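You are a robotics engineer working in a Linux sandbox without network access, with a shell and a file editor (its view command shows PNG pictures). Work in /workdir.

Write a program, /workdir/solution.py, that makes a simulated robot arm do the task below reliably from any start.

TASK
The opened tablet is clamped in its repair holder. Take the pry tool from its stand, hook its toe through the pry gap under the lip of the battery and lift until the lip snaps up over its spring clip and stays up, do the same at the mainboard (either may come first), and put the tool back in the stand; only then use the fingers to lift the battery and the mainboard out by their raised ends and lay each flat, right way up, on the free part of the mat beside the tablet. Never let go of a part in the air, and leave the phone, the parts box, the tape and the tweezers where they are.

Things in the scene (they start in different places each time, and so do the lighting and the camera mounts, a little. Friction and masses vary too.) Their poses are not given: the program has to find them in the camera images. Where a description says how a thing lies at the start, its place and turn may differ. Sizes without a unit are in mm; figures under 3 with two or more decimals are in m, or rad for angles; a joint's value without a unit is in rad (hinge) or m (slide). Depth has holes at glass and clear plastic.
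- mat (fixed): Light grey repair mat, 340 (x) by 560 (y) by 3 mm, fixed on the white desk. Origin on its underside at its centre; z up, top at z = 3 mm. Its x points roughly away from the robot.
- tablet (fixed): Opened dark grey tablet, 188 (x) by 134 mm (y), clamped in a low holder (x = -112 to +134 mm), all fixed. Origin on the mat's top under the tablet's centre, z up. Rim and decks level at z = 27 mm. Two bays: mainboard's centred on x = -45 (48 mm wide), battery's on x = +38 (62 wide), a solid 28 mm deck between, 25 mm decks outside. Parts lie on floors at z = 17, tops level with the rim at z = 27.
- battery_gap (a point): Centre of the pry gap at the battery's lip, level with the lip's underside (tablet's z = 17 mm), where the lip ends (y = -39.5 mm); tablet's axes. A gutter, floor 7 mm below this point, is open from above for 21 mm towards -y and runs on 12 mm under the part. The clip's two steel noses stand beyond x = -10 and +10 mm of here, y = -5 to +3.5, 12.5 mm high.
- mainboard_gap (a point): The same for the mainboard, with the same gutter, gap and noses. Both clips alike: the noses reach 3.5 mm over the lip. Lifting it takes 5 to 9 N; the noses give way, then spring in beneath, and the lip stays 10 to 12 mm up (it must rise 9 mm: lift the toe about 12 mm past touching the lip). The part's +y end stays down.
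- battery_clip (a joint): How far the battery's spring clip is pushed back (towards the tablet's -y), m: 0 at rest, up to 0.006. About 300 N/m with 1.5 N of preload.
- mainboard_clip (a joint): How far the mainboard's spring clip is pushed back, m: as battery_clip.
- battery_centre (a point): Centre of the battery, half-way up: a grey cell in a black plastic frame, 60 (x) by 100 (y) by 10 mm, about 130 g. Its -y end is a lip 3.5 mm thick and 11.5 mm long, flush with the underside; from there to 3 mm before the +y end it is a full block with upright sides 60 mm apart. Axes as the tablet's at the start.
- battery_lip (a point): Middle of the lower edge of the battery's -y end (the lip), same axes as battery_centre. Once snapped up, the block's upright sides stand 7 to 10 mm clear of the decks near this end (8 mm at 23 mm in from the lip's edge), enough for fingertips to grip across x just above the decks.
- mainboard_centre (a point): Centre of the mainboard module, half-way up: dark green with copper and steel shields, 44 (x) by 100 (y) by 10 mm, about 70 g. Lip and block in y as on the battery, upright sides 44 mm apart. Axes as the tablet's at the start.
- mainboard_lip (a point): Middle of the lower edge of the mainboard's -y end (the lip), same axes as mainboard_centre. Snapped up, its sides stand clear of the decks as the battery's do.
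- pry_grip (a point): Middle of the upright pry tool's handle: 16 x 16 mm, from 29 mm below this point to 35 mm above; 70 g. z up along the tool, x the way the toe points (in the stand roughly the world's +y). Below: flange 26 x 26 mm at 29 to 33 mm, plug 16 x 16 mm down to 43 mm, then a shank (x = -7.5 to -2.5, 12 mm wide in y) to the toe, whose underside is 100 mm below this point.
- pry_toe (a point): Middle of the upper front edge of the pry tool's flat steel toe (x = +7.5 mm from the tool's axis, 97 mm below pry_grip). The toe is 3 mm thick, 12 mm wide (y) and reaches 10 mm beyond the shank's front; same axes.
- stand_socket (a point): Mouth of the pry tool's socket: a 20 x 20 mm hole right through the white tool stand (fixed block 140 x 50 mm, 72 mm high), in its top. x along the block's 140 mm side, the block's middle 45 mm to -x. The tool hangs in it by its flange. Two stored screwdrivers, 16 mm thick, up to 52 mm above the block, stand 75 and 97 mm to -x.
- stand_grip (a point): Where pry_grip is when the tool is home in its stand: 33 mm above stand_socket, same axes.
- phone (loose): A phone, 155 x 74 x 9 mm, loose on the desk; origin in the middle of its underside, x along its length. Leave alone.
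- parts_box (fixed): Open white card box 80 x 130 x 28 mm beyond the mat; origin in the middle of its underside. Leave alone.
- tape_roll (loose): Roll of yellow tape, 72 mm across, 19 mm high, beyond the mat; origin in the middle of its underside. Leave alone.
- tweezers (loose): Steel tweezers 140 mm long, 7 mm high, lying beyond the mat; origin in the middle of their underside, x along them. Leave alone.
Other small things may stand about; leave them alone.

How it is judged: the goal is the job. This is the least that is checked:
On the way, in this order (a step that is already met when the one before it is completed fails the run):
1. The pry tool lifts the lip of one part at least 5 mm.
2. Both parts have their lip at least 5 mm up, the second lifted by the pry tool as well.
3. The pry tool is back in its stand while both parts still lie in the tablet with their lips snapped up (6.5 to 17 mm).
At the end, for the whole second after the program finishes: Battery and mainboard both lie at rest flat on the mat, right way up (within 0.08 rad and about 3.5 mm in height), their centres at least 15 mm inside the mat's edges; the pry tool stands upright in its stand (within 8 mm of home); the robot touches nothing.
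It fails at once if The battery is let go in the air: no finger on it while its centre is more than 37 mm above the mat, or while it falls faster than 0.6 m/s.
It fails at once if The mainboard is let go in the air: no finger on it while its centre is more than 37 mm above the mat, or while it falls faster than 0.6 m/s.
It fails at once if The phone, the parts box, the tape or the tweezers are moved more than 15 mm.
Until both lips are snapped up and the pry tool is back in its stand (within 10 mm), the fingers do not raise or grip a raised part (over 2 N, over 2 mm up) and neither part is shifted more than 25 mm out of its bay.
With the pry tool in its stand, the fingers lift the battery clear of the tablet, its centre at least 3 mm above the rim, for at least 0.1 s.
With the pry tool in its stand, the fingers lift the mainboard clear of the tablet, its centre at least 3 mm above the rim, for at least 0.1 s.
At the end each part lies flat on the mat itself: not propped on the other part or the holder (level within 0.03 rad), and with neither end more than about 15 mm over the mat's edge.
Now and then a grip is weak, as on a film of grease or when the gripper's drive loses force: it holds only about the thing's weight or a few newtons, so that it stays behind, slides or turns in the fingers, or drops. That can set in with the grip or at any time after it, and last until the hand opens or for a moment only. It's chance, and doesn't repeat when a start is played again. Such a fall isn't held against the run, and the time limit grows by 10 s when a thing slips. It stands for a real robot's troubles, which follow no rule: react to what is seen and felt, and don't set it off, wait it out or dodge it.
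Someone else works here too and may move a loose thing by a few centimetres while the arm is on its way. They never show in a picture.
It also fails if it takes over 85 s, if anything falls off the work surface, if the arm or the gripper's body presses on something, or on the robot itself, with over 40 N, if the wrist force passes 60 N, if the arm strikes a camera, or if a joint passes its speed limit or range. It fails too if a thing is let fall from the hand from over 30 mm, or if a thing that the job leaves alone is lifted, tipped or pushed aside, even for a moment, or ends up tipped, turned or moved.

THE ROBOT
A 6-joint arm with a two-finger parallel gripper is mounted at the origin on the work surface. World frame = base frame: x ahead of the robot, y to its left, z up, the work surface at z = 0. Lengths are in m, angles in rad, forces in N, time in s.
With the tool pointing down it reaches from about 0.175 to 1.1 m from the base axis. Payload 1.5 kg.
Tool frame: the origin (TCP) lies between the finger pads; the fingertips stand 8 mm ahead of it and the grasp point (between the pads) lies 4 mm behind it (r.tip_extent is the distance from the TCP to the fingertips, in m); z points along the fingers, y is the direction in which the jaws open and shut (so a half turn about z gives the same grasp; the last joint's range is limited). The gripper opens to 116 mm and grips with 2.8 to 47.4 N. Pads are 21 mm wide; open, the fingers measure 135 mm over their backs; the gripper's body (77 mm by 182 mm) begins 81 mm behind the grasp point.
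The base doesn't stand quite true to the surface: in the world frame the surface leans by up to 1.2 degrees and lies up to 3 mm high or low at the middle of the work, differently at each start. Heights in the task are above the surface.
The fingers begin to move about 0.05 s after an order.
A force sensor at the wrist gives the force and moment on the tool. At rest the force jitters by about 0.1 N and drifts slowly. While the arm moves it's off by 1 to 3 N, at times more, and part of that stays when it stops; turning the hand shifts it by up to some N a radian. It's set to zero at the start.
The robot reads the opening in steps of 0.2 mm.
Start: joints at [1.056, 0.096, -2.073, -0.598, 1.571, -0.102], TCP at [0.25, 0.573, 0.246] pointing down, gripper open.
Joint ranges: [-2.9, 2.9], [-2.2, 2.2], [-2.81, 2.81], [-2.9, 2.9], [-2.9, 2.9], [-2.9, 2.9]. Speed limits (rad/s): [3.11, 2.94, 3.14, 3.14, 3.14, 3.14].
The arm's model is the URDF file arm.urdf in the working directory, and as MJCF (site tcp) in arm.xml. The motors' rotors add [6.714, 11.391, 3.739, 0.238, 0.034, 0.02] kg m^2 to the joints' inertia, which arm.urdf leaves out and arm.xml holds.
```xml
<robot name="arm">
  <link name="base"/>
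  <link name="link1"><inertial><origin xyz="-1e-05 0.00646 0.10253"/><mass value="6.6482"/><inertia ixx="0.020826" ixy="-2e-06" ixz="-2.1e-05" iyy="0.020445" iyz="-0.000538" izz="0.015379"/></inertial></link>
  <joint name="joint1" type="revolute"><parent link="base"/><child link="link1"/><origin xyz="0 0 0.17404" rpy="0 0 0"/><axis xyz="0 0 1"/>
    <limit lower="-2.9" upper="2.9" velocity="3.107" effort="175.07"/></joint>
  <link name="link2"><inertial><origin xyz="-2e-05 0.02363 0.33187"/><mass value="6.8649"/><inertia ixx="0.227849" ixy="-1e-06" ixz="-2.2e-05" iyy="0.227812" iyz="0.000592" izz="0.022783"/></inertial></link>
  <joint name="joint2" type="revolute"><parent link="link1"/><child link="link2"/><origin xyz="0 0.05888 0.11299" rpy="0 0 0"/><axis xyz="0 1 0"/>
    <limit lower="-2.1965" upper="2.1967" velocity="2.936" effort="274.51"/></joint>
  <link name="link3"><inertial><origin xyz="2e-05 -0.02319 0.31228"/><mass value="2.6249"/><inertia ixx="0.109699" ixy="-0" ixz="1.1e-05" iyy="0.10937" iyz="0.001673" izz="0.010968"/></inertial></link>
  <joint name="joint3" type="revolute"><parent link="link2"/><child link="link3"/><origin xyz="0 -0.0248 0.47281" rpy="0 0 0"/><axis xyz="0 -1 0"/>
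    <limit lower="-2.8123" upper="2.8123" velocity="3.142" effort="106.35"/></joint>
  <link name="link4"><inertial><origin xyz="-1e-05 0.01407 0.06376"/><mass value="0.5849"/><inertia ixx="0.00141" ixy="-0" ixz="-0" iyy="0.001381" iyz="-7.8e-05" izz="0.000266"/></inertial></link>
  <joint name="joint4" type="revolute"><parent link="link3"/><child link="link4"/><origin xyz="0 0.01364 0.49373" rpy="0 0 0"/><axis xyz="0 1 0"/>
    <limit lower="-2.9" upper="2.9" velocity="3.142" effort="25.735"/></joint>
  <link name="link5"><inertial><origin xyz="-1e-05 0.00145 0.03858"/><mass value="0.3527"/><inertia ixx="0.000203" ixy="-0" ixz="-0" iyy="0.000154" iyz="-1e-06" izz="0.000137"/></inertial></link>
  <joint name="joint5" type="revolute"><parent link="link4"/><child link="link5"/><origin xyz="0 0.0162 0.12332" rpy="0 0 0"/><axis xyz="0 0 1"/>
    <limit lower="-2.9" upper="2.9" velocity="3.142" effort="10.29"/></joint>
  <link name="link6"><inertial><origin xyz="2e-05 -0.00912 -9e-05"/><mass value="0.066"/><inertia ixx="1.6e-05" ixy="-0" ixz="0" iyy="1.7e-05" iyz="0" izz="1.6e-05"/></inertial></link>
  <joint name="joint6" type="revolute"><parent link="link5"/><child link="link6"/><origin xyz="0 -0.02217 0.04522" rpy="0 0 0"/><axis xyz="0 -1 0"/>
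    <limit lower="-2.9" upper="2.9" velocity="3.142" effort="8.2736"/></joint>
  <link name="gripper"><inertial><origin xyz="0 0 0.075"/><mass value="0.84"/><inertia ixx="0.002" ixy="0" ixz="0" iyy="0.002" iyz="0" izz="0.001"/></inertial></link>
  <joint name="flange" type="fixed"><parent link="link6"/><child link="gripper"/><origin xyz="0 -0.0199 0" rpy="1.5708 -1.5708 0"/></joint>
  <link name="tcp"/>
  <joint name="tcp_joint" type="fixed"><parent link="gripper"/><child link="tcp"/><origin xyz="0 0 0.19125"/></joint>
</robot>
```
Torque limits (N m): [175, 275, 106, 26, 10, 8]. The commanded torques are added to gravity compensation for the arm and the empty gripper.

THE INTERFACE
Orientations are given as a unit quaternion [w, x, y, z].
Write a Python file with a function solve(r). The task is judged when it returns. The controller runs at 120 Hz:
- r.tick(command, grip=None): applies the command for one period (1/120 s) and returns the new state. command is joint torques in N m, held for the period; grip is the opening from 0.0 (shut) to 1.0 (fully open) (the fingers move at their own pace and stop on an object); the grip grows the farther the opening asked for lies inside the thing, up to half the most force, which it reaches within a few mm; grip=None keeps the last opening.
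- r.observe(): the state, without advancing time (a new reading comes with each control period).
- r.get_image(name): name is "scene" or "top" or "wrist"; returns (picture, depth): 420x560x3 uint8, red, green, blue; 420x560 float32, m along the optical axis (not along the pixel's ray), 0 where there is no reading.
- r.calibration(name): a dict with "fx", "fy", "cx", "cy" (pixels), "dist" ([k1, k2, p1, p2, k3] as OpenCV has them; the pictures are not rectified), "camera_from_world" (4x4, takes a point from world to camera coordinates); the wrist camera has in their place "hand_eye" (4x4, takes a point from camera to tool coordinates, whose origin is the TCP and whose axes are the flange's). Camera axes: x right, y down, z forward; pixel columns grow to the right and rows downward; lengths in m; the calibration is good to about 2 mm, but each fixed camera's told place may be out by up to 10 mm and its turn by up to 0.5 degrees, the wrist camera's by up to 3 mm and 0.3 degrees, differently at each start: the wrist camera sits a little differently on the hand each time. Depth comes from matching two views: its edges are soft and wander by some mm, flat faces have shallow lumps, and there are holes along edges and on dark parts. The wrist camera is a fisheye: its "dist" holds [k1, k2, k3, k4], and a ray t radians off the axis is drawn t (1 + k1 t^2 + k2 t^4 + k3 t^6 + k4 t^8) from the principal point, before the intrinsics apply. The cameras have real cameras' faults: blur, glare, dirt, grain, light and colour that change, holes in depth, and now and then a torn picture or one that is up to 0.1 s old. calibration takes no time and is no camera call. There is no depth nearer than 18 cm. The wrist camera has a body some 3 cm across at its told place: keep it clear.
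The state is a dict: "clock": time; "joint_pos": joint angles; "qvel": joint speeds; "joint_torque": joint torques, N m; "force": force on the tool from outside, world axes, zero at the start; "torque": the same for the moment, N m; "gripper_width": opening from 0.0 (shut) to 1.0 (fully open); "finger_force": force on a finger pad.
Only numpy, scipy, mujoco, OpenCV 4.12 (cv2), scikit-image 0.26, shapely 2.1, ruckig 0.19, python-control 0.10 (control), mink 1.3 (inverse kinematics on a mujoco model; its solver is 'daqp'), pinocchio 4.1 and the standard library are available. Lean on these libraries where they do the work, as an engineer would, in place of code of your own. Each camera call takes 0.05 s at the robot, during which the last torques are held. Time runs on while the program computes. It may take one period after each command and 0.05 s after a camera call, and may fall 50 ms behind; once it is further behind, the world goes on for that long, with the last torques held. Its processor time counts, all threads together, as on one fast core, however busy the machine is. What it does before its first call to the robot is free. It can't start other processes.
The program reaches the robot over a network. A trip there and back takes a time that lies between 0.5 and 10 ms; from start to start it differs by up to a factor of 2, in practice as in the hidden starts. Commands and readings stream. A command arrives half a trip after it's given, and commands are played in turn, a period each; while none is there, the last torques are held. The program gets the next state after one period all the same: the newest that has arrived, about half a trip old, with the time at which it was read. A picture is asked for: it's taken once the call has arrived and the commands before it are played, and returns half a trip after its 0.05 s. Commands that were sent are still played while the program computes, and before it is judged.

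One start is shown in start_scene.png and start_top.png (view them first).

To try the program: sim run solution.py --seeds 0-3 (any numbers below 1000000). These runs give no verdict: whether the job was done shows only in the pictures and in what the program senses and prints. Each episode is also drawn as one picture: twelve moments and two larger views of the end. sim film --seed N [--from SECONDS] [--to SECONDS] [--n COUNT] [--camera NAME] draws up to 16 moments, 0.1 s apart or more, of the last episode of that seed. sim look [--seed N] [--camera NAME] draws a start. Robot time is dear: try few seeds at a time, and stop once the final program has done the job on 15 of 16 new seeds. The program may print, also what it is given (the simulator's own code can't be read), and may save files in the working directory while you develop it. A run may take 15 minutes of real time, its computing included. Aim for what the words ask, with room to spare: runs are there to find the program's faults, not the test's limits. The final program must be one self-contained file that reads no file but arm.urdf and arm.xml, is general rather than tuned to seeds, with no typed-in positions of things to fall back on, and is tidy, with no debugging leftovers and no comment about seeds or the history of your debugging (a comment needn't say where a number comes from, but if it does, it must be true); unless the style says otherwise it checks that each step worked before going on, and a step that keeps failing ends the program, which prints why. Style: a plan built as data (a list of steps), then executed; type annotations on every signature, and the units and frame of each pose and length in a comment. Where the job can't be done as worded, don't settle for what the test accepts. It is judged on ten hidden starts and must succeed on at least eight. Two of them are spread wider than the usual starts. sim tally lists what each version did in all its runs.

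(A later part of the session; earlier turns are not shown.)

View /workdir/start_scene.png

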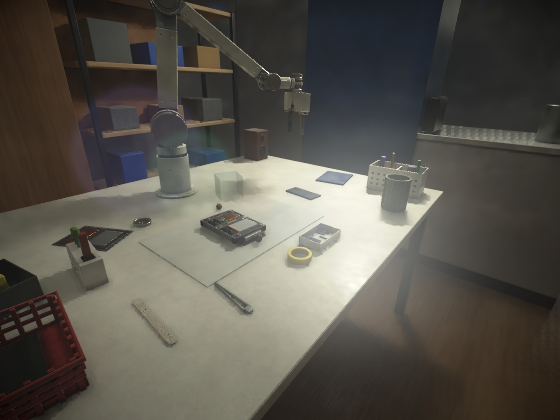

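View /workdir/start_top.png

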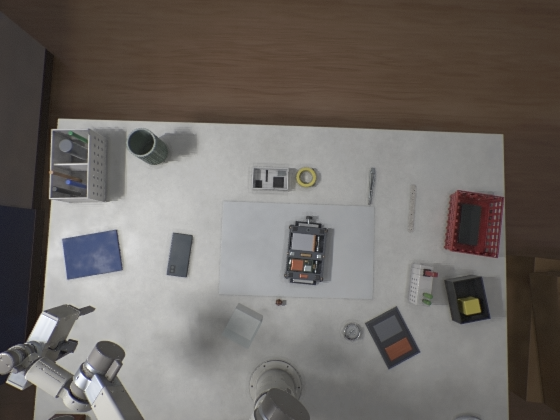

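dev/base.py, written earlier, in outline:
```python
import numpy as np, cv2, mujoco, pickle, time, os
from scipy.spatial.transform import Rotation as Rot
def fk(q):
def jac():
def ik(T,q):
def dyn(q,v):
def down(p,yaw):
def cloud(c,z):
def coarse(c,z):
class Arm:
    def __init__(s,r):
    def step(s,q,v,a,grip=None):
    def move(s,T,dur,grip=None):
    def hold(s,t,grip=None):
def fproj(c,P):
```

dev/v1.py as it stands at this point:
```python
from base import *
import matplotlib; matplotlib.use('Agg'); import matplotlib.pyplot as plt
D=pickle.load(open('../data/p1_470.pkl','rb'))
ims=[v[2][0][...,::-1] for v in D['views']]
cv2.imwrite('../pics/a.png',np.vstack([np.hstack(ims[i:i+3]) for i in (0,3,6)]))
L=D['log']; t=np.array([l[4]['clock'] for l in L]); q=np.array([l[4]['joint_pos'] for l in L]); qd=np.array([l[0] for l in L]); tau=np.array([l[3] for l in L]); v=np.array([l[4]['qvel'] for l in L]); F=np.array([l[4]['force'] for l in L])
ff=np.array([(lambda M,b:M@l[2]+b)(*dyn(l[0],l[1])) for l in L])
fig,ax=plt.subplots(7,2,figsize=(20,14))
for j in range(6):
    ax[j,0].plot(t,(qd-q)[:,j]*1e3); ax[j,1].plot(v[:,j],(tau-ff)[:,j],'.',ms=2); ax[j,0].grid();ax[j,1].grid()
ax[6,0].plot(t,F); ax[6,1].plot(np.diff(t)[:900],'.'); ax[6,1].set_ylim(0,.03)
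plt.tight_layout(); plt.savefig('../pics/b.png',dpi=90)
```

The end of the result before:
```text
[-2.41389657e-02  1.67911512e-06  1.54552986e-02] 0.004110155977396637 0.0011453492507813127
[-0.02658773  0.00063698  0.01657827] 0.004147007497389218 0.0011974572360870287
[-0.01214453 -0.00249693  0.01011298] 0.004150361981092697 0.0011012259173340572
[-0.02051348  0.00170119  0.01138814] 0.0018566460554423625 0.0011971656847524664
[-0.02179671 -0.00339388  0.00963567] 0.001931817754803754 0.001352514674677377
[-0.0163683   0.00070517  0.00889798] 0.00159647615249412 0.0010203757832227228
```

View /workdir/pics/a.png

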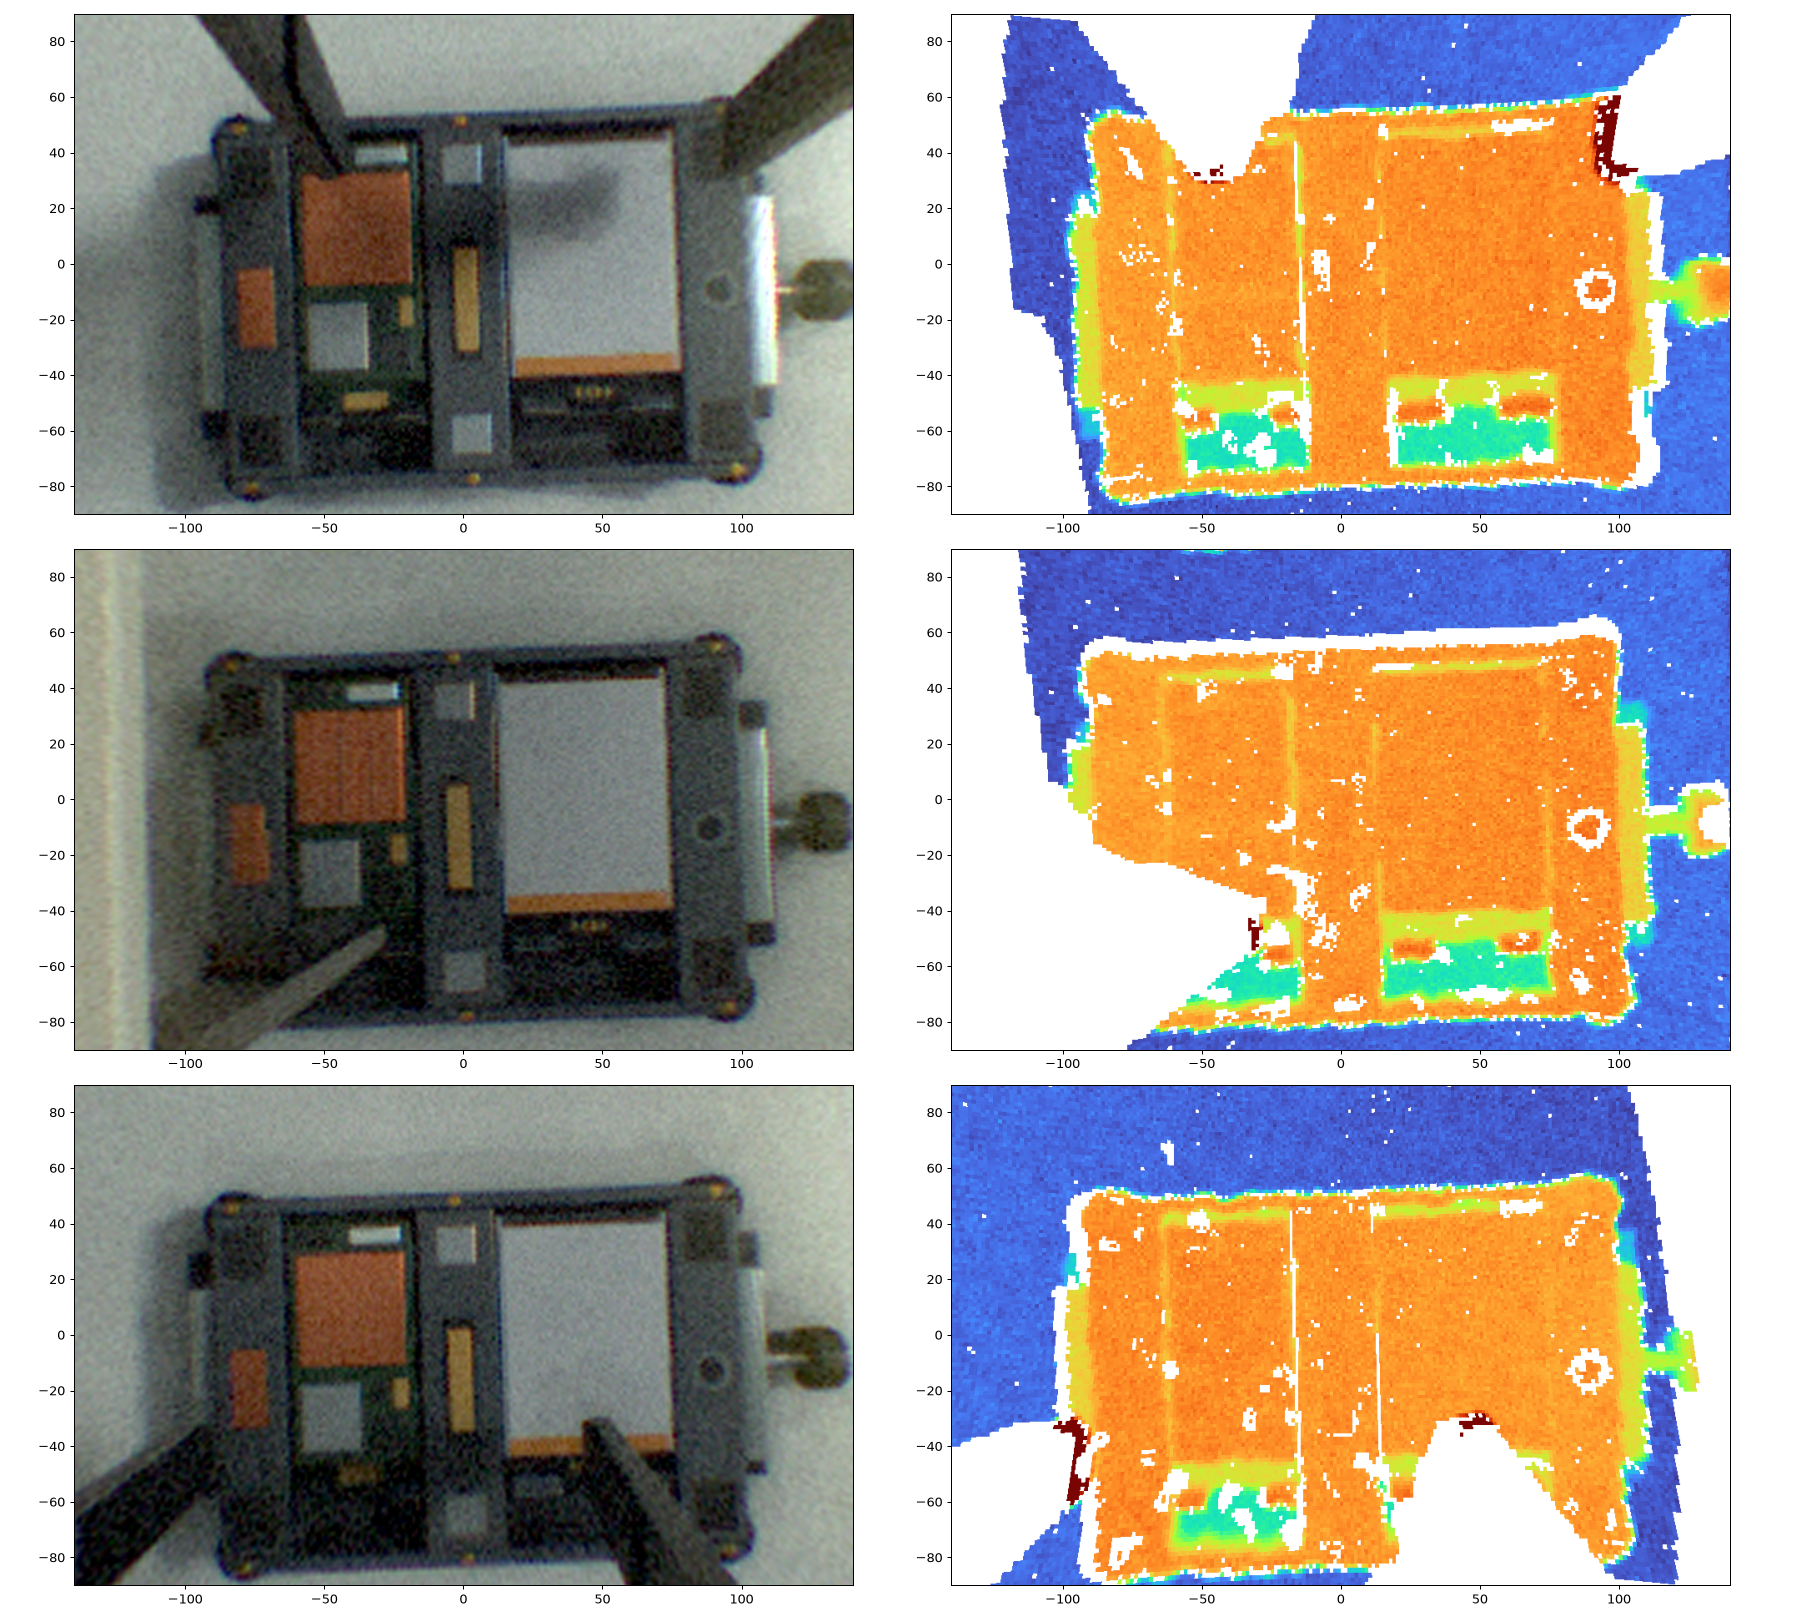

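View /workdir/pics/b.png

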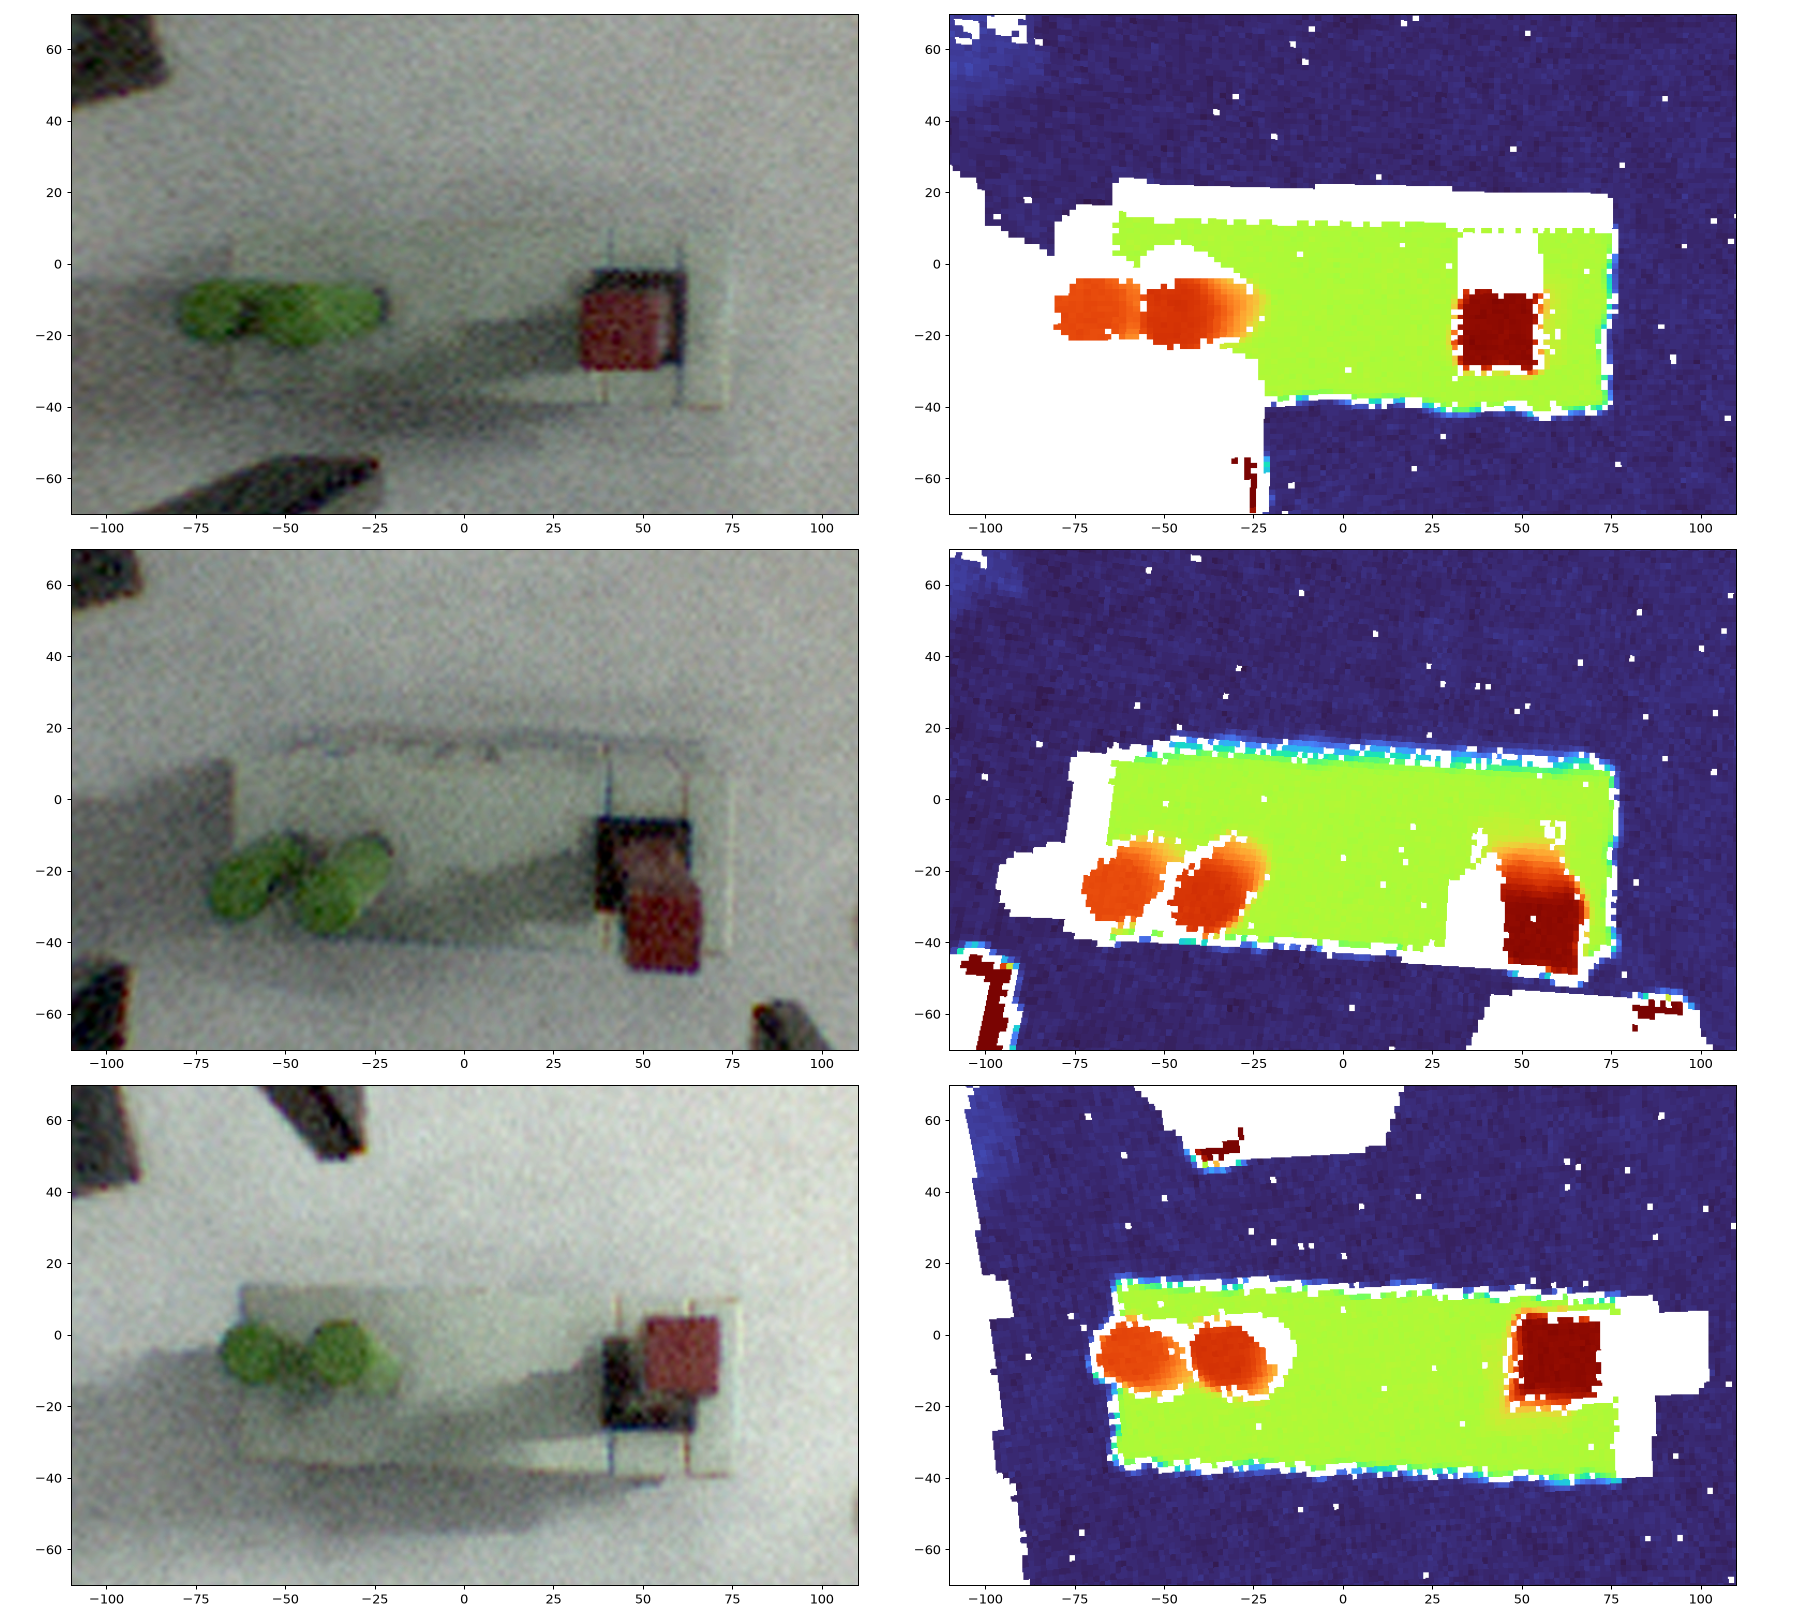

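```bash
cd /workdir/dev; cat > v3.py <<'E'
from base import *
import matplotlib; matplotlib.use('Agg'); import matplotlib.pyplot as plt
D=pickle.load(open('../data/p1_470.pkl','rb'))
L=D['log']; t=np.array([l[4]['clock'] for l in L]); q=np.array([l[4]['joint_pos'] for l in L]); tau=np.array([l[3] for l in L]); v=np.array([l[4]['qvel'] for l in L]); jt=np.array([l[4]['joint_torque'] for l in L])
print(t[:5], np.diff(t)[np.diff(t)>.01])
model.opt.gravity[2]=-9.81; g=np.array([dyn(x,np.zeros(6))[1] for x in q]); model.opt.gravity[2]=0
a=np.gradient(v,t,axis=0); need=np.array([(lambda M,b:M@aa+b)(*dyn(x,vv)) for x,vv,aa in zip(q,v,a)])
for j in range(6):
    A=np.stack([np.roll(tau[:,j],k) for k in range(-1,4)]+[np.ones(len(t))],1); print(j,np.linalg.lstsq(A,(jt-g)[:,j],rcond=None)[0].round(2))
    k=abs(v[:,j])>.02
    if k.any():
      for lag in (0,1,2):
        y=((np.roll(tau[:,j],lag)+np.roll(tau[:,j],lag-1))/2-need[:,j]); A=np.c_[np.sign(v[:,j]),v[:,j],np.ones(len(t)),np.sign(v[:,j])*abs(g[:,j]),a[:,j]]; c=np.linalg.lstsq(A[k],y[k],rcond=None)[0]; print('   ',lag,c.round(3),(A@c-y)[k].std())
fig,ax=plt.subplots(6,2,figsize=(20,12))
for j in range(6):
    ax[j,0].plot(t,tau[:,j],t,(jt-g)[:,j]); ax[j,1].plot(v[:,j],(np.roll(tau,1,0)-need)[:,j],'.',ms=2); ax[j,1].set_xlim(-.05,.05)
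plt.tight_layout(); plt.savefig('../pics/b.png',dpi=80)
E
python v3.py
```

View /workdir/pics/b.png

```text
[0.275  0.2833 0.2917 0.3    0.3083] [0.0583 0.0667 0.0584 0.0584 0.0584 0.0667 0.0583 0.0583 0.0583]
0 [ 0.03  0.93 -0.04 -0.02  0.08  0.06]
    0 [ 9.665  8.041 -0.011  0.    -0.068] 0.516532814671442
    1 [ 9.505  8.459  0.048  0.    -0.134] 0.576278486688415
    2 [ 9.342  8.878  0.108  0.    -0.212] 0.8188020034815131
1 [ 0.02  0.97 -0.   -0.    0.02  0.32]
    0 [ 1.3180e+01  1.3595e+01  2.0000e-03  7.1000e-02 -4.8100e-01] 0.9022986458839141
    1 [12.9   14.529 -0.016  0.083 -0.523] 0.925895820913226
    2 [12.583 15.523 -0.031  0.096 -0.661] 1.0913984868588236
2 [ 0.02  0.97  0.   -0.    0.01  0.19]
    0 [ 6.44   6.37   0.009  0.062 -0.33 ] 0.318064736896318
    1 [ 6.435  6.652  0.017  0.062 -0.35 ] 0.3288246177223639
    2 [ 6.427  6.96   0.024  0.063 -0.421] 0.38192487069623515
3 [ 0.02  1.   -0.02 -0.01  0.   -0.02]
    0 [ 2.901e+00  5.600e-01 -1.000e-03 -4.880e-01 -1.100e-02] 0.027051663739468622
    1 [ 3.297  0.565 -0.    -0.65  -0.009] 0.03081468128867566
    2 [ 3.963e+00  5.680e-01  1.000e-03 -9.230e-01 -1.200e-02] 0.042946951745199545
4 [ 0.1   0.95 -0.09  0.06  0.02  0.  ]
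5 [ 0.25  0.73  0.   -0.43  0.28 -0.  ]
    0 [ 4.87000e-01  3.29000e-01  0.00000e+00 -2.64771e+02  2.00000e-03] 0.001755953034870979
    1 [  0.487   0.33    0.    -50.483  -0.   ] 0.00399338968048269
    2 [ 4.86000e-01  3.32000e-01  0.00000e+00 -6.13909e+02 -3.00000e-03] 0.008773645848545113
```

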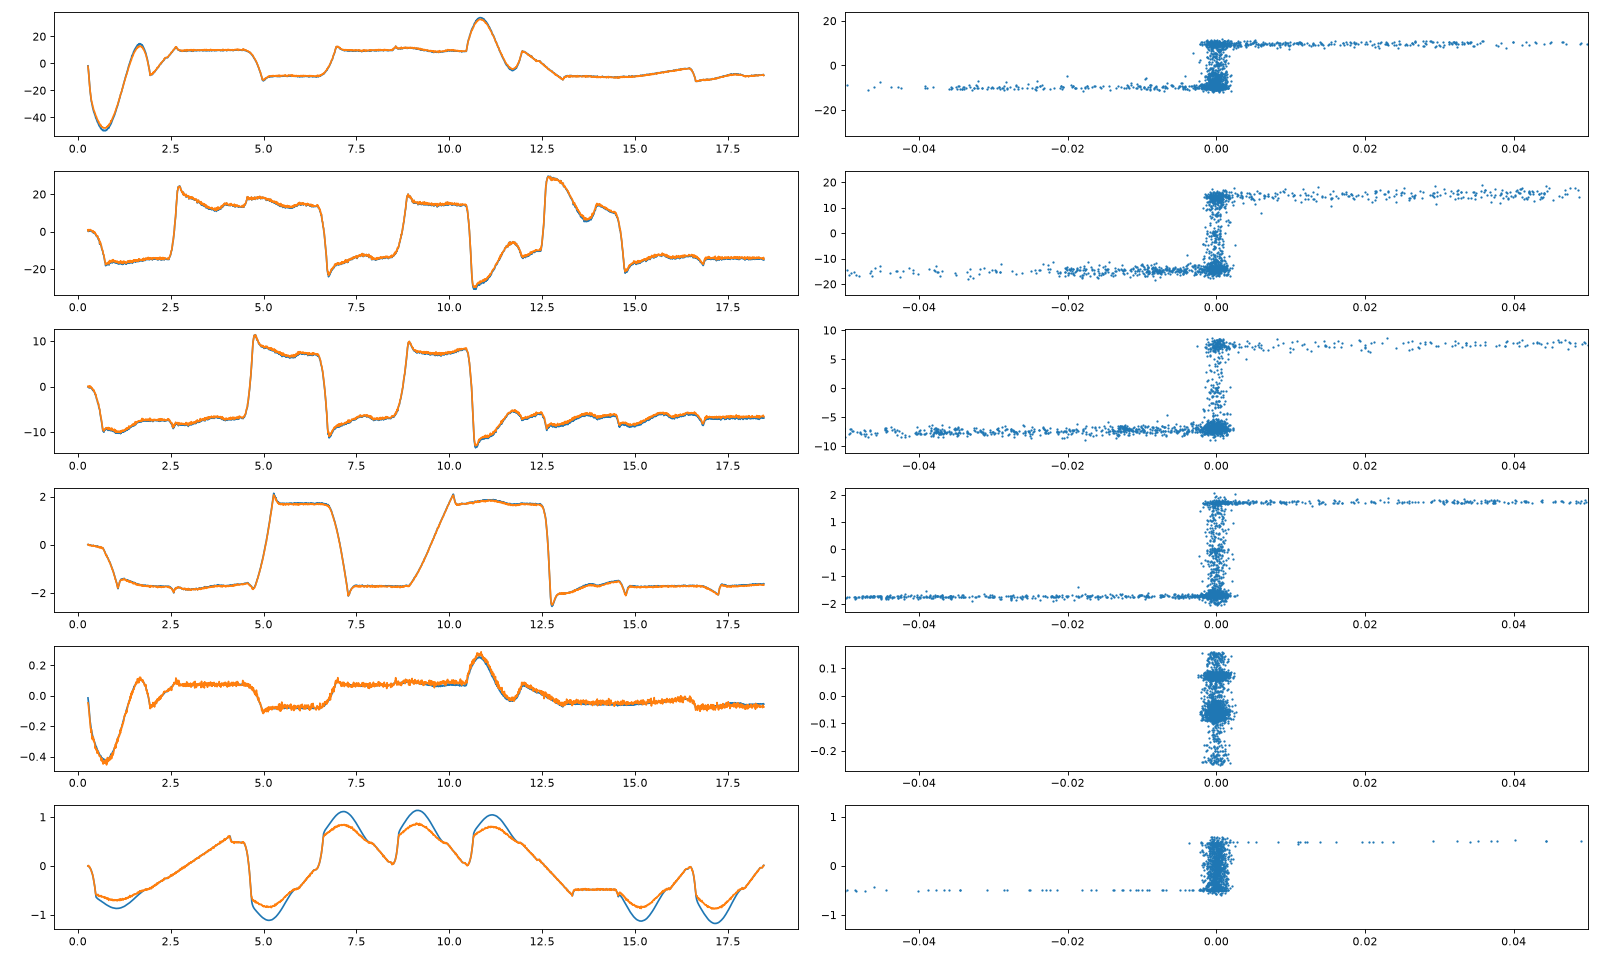

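```bash
cd /workdir/dev; cat > tune.py <<'E'
from base import *
import sys
FC=np.array([9.7,14.7,7.4,1.7,.62,.487]); FV=np.array([8,13,6,.56,.4,.33])
class Mock:
    def __init__(s,q,fs,delay,load=0):
        s.q=q.copy(); s.v=np.zeros(6); s.fs=fs; s.buf=[np.zeros(6)]*delay; s.rng=np.random.default_rng(0); s.load=load
    def observe(s): return {'joint_pos':s.q+s.rng.normal(0,5e-6,6),'qvel':s.v+s.rng.normal(0,8e-4,6)}
    def tick(s,tau,g=None):
        M,b=dyn(s.q,s.v); J=jac(); Mi=np.linalg.inv(M); h=DT/4
        for k in range(4):
            s.buf.append(tau); t=s.buf.pop(0)
            v=s.v+h*Mi@(t-b-FV*s.fs*s.v+J[2]*s.load); f=np.zeros(6); lim=FC*s.fs*np.where(abs(s.v)<1e-3,1.22,1)*h
            for it in range(4):
                for j in range(6):
                    n=min(max(f[j]-v[j]/Mi[j,j],-lim[j]),lim[j]); v=v+Mi[:,j]*(n-f[j]); f[j]=n
            s.v=v; s.q=s.q+h*v
        return s.observe()
def run(fs,delay,w,zeta,ki,share,lam,v0,gam,pred):
    q=ik(down([.55,0,.2],0),np.array([0,.1,-2.2,-.8,1.57,0])); r=Mock(q,fs,delay,-.7); st=r.observe(); I=np.zeros(6); fc=FC*share; qr=q.copy(); vr=np.zeros(6); E=[]; p=np.array([.55,0,.2]); yaw=0; fb=np.zeros(6); out=[]
    for d,dy,T in (([-.1,.4,.05],1.5,1.5),([0,0,0],0,.3),([.1,-.4,0],-1.5,1.5),([0,0,-.1],0,.8),([0,0,0],0,.2),([0,0,-.02],0,1.2),([0,0,.002],0,.25),([.003,.011,0],0,.7),([0,0,.014],0,1),([0,0,-.006],0,.4),([-.003,-.011,0],0,.5),([0,0,.03],0,.5),([0,0,0],0,.5)):
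        n=int(T/DT); E=[]
        for i in range(1,n+1):
            u=i/n; u=10*u**3-15*u**4+6*u**5; Tt=down(p+np.array(d)*u,yaw+dy*u); qn=ik(Tt,qr); vn=(qn-qr)/DT; a=(vn-vr)/DT
            M,b=dyn(qr,vn); vm=st['qvel']+pred*fb; e=qr-st['joint_pos']-pred*vm; ev=(vn+vr)/2-vm
            dirn=np.tanh((vn+lam*e)/v0); fb=w*w*e+2*zeta*w*ev
            Me=np.diag(M)*w**3*ki*e*DT; mv=np.tanh(vn/.01)
            I+=Me; I=np.clip(I,-.6*FC,.6*FC); fc=np.clip(fc+gam*Me*mv,.4*FC,1.6*FC)
            st=r.tick(M@(a+fb)+b+FV*vn+fc*dirn+I); qr,vr=qn,vn
            A=fk(r.q); E.append(np.linalg.norm((A-Tt)[:3]@[0,0,.1,1])*1e3)
        p=p+d; yaw+=dy; out.append((max(E),E[-1]))
    o=np.array(out); return 'fast %.2f fine %.2f end %.2f/%.2f'%(o[:4,0].max(),o[5:,0].max(),o[1,1],o[-1,1])
if __name__=='__main__':
  from multiprocessing import Pool
  P=[(30,.75,.15,.85,5,.004,0,.006),(30,.75,.15,.85,5,.004,.3,.006),(36,.7,.15,.85,5,.004,.3,.008),(36,.7,.15,.85,10,.004,.3,.008),(36,.7,.15,.85,2,.002,.3,.008),(42,.7,.15,.85,5,.004,.3,.008),(42,.7,.1,.85,10,.003,0,.008),(36,.7,.1,.85,10,.003,0,.008)]
  C=[(1,0),(.7,2),(1.4,2),(1,5),(.7,6)]
  with Pool(4) as pool: R=pool.starmap(run,[c+p for p in P for c in C])
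  for i,p in enumerate(P): print(p); print('   ',' | '.join(R[i*len(C):(i+1)*len(C)]))
E
OMP_NUM_THREADS=1 python tune.py
cat > v4.py <<'E'
from base import *
import matplotlib; matplotlib.use('Agg'); import matplotlib.pyplot as plt
D=pickle.load(open('../data/p1_470.pkl','rb')); c=D['wc']; pl,t,st=D['coarse']; R=frays(c)
ims=[]
for i in (6,7,8):
    tag,q,(rgb,z)=D['views'][i]; C=fk(q)@c['hand_eye']; W=(R*z[...,None])@C[:3,:3].T+C[:3,3]
    ok=(z>0)&(abs(W[...,2])<.02)&(R[...,0]**2+R[...,1]**2<1.5); A=np.dstack([W[...,:2],np.ones_like(z)])
    for tt in (.01,.005,.004):
        p=np.linalg.lstsq(A[ok],W[ok][:,2],rcond=None)[0]; H=W[...,2]-A@p; ok=(z>0)&(abs(H)<tt)&(R[...,0]**2+R[...,1]**2<1.5)
    x,y=np.meshgrid(np.arange(-.11,.11,.00025),np.arange(-.08,.08,.00025)); a=t[3]; o=np.array([t[1],t[2]])+np.array([[np.cos(a),-np.sin(a)],[np.sin(a),np.cos(a)]])@[.0056,-.0131]; a+=.0365
    X=o[0]+x*np.cos(a)-y*np.sin(a); Y=o[1]+x*np.sin(a)+y*np.cos(a); P=np.dstack([X,Y,p[0]*X+p[1]*Y+p[2]+.027])
    uv=fproj(c,(P-C[:3,3])@C[:3,:3]).astype(np.float32); im=cv2.remap(rgb.astype(np.float32),uv,None,cv2.INTER_CUBIC); ims.append(im)
    h=cv2.remap(H.astype(np.float32),uv,None,cv2.INTER_NEAREST); print(np.median(h[200:500,500:700]))
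hp=lambda m:(lambda g:cv2.GaussianBlur(g,(0,0),3)-cv2.GaussianBlur(g,(0,0),12))(m.mean(2))
for k in (0,2):
    w=np.eye(2,3,dtype=np.float32); w[:,2]=cv2.phaseCorrelate(hp(ims[1]),hp(ims[k]))[0]; w[:,2]=(10,0) if k==0 else (0,-10); m=np.zeros(x.shape,np.uint8); m[200:440,100:780]=1
    _,w=cv2.findTransformECC(hp(ims[1]),hp(ims[k]),w,cv2.MOTION_AFFINE,(3,100,1e-6),m); print(w); ims[k]=cv2.warpAffine(ims[k],w,x.shape[::-1],flags=cv2.WARP_INVERSE_MAP|1)
im=np.median(ims,0)
plt.figure(figsize=(20,14.5)); plt.imshow(np.clip((im-20)/85,0,1),origin='lower',extent=[-110,110,-80,80]); plt.xticks(range(-110,111,10)); plt.yticks(range(-80,81,10)); plt.grid(alpha=.25); plt.tight_layout(); plt.savefig('../pics/a.png',dpi=90)
E
python v4.py
```

View /workdir/pics/a.png

```text
(30, 0.75, 0.15, 0.85, 5, 0.004, 0, 0.006)
    fast 3.36 fine 1.06 end 0.15/0.22 | fast 3.27 fine 0.69 end 0.08/0.11 | fast 3.63 fine 1.60 end 0.20/0.39 | fast 3.31 fine 1.07 end 0.12/0.19 | fast 3.24 fine 0.74 end 0.06/0.09
(30, 0.75, 0.15, 0.85, 5, 0.004, 0.3, 0.006)
    fast 3.33 fine 0.91 end 0.15/0.21 | fast 3.28 fine 0.81 end 0.10/0.13 | fast 3.47 fine 1.52 end 0.18/0.26 | fast 3.29 fine 1.07 end 0.12/0.18 | fast 3.27 fine 0.82 end 0.08/0.06
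(36, 0.7, 0.15, 0.85, 5, 0.004, 0.3, 0.008)
    fast 4.32 fine 1.03 end 0.14/0.18 | fast 4.31 fine 1.00 end 0.11/0.17 | fast 4.37 fine 1.23 end 0.16/0.22 | fast 4.30 fine 0.97 end 0.13/0.23 | fast 4.30 fine 0.95 end 0.11/0.14
(36, 0.7, 0.15, 0.85, 10, 0.004, 0.3, 0.008)
    fast 4.32 fine 1.03 end 0.13/0.16 | fast 4.31 fine 1.00 end 0.11/0.16 | fast 4.37 fine 1.14 end 0.15/0.21 | fast 4.30 fine 0.97 end 0.13/0.21 | fast 4.30 fine 0.95 end 0.11/0.11
(36, 0.7, 0.15, 0.85, 2, 0.002, 0.3, 0.008)
    fast 4.32 fine 1.05 end 0.15/0.14 | fast 4.31 fine 1.01 end 0.12/0.14 | fast 4.37 fine 1.02 end 0.17/0.18 | fast 4.30 fine 0.98 end 0.14/0.19 | fast 4.30 fine 0.96 end 0.11/0.19
(42, 0.7, 0.15, 0.85, 5, 0.004, 0.3, 0.008)
    fast 4.27 fine 1.04 end 0.11/0.13 | fast 4.27 fine 1.01 end 0.10/0.12 | fast 4.29 fine 1.02 end 0.13/0.17 | fast 4.26 fine 0.99 end 0.11/0.16 | fast 4.26 fine 0.97 end 0.10/0.15
(42, 0.7, 0.1, 0.85, 10, 0.003, 0, 0.008)
    fast 4.35 fine 0.97 end 0.12/0.13 | fast 4.27 fine 0.94 end 0.10/0.10 | fast 4.43 fine 1.16 end 0.12/0.22 | fast 4.32 fine 0.91 end 0.12/0.15 | fast 4.25 fine 0.89 end 0.10/0.09
(36, 0.7, 0.1, 0.85, 10, 0.003, 0, 0.008)
    fast 4.41 fine 0.95 end 0.14/0.13 | fast 4.29 fine 0.91 end 0.09/0.11 | fast 4.55 fine 1.30 end 0.15/0.27 | fast 4.37 fine 0.89 end 0.14/0.12 | fast 4.26 fine 0.86 end 0.09/0.08
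0.02793535
0.027825072
0.027289353
[[ 1.0017034e+00 -5.1925676e-03  1.2188988e+01]
 [ 3.1760889e-03  1.0049896e+00 -6.0012758e-02]]
[[ 1.0012281e+00 -2.8320758e-03  1.7647766e+00]
 [ 5.9059402e-03  1.0113775e+00 -1.6910982e+01]]
```

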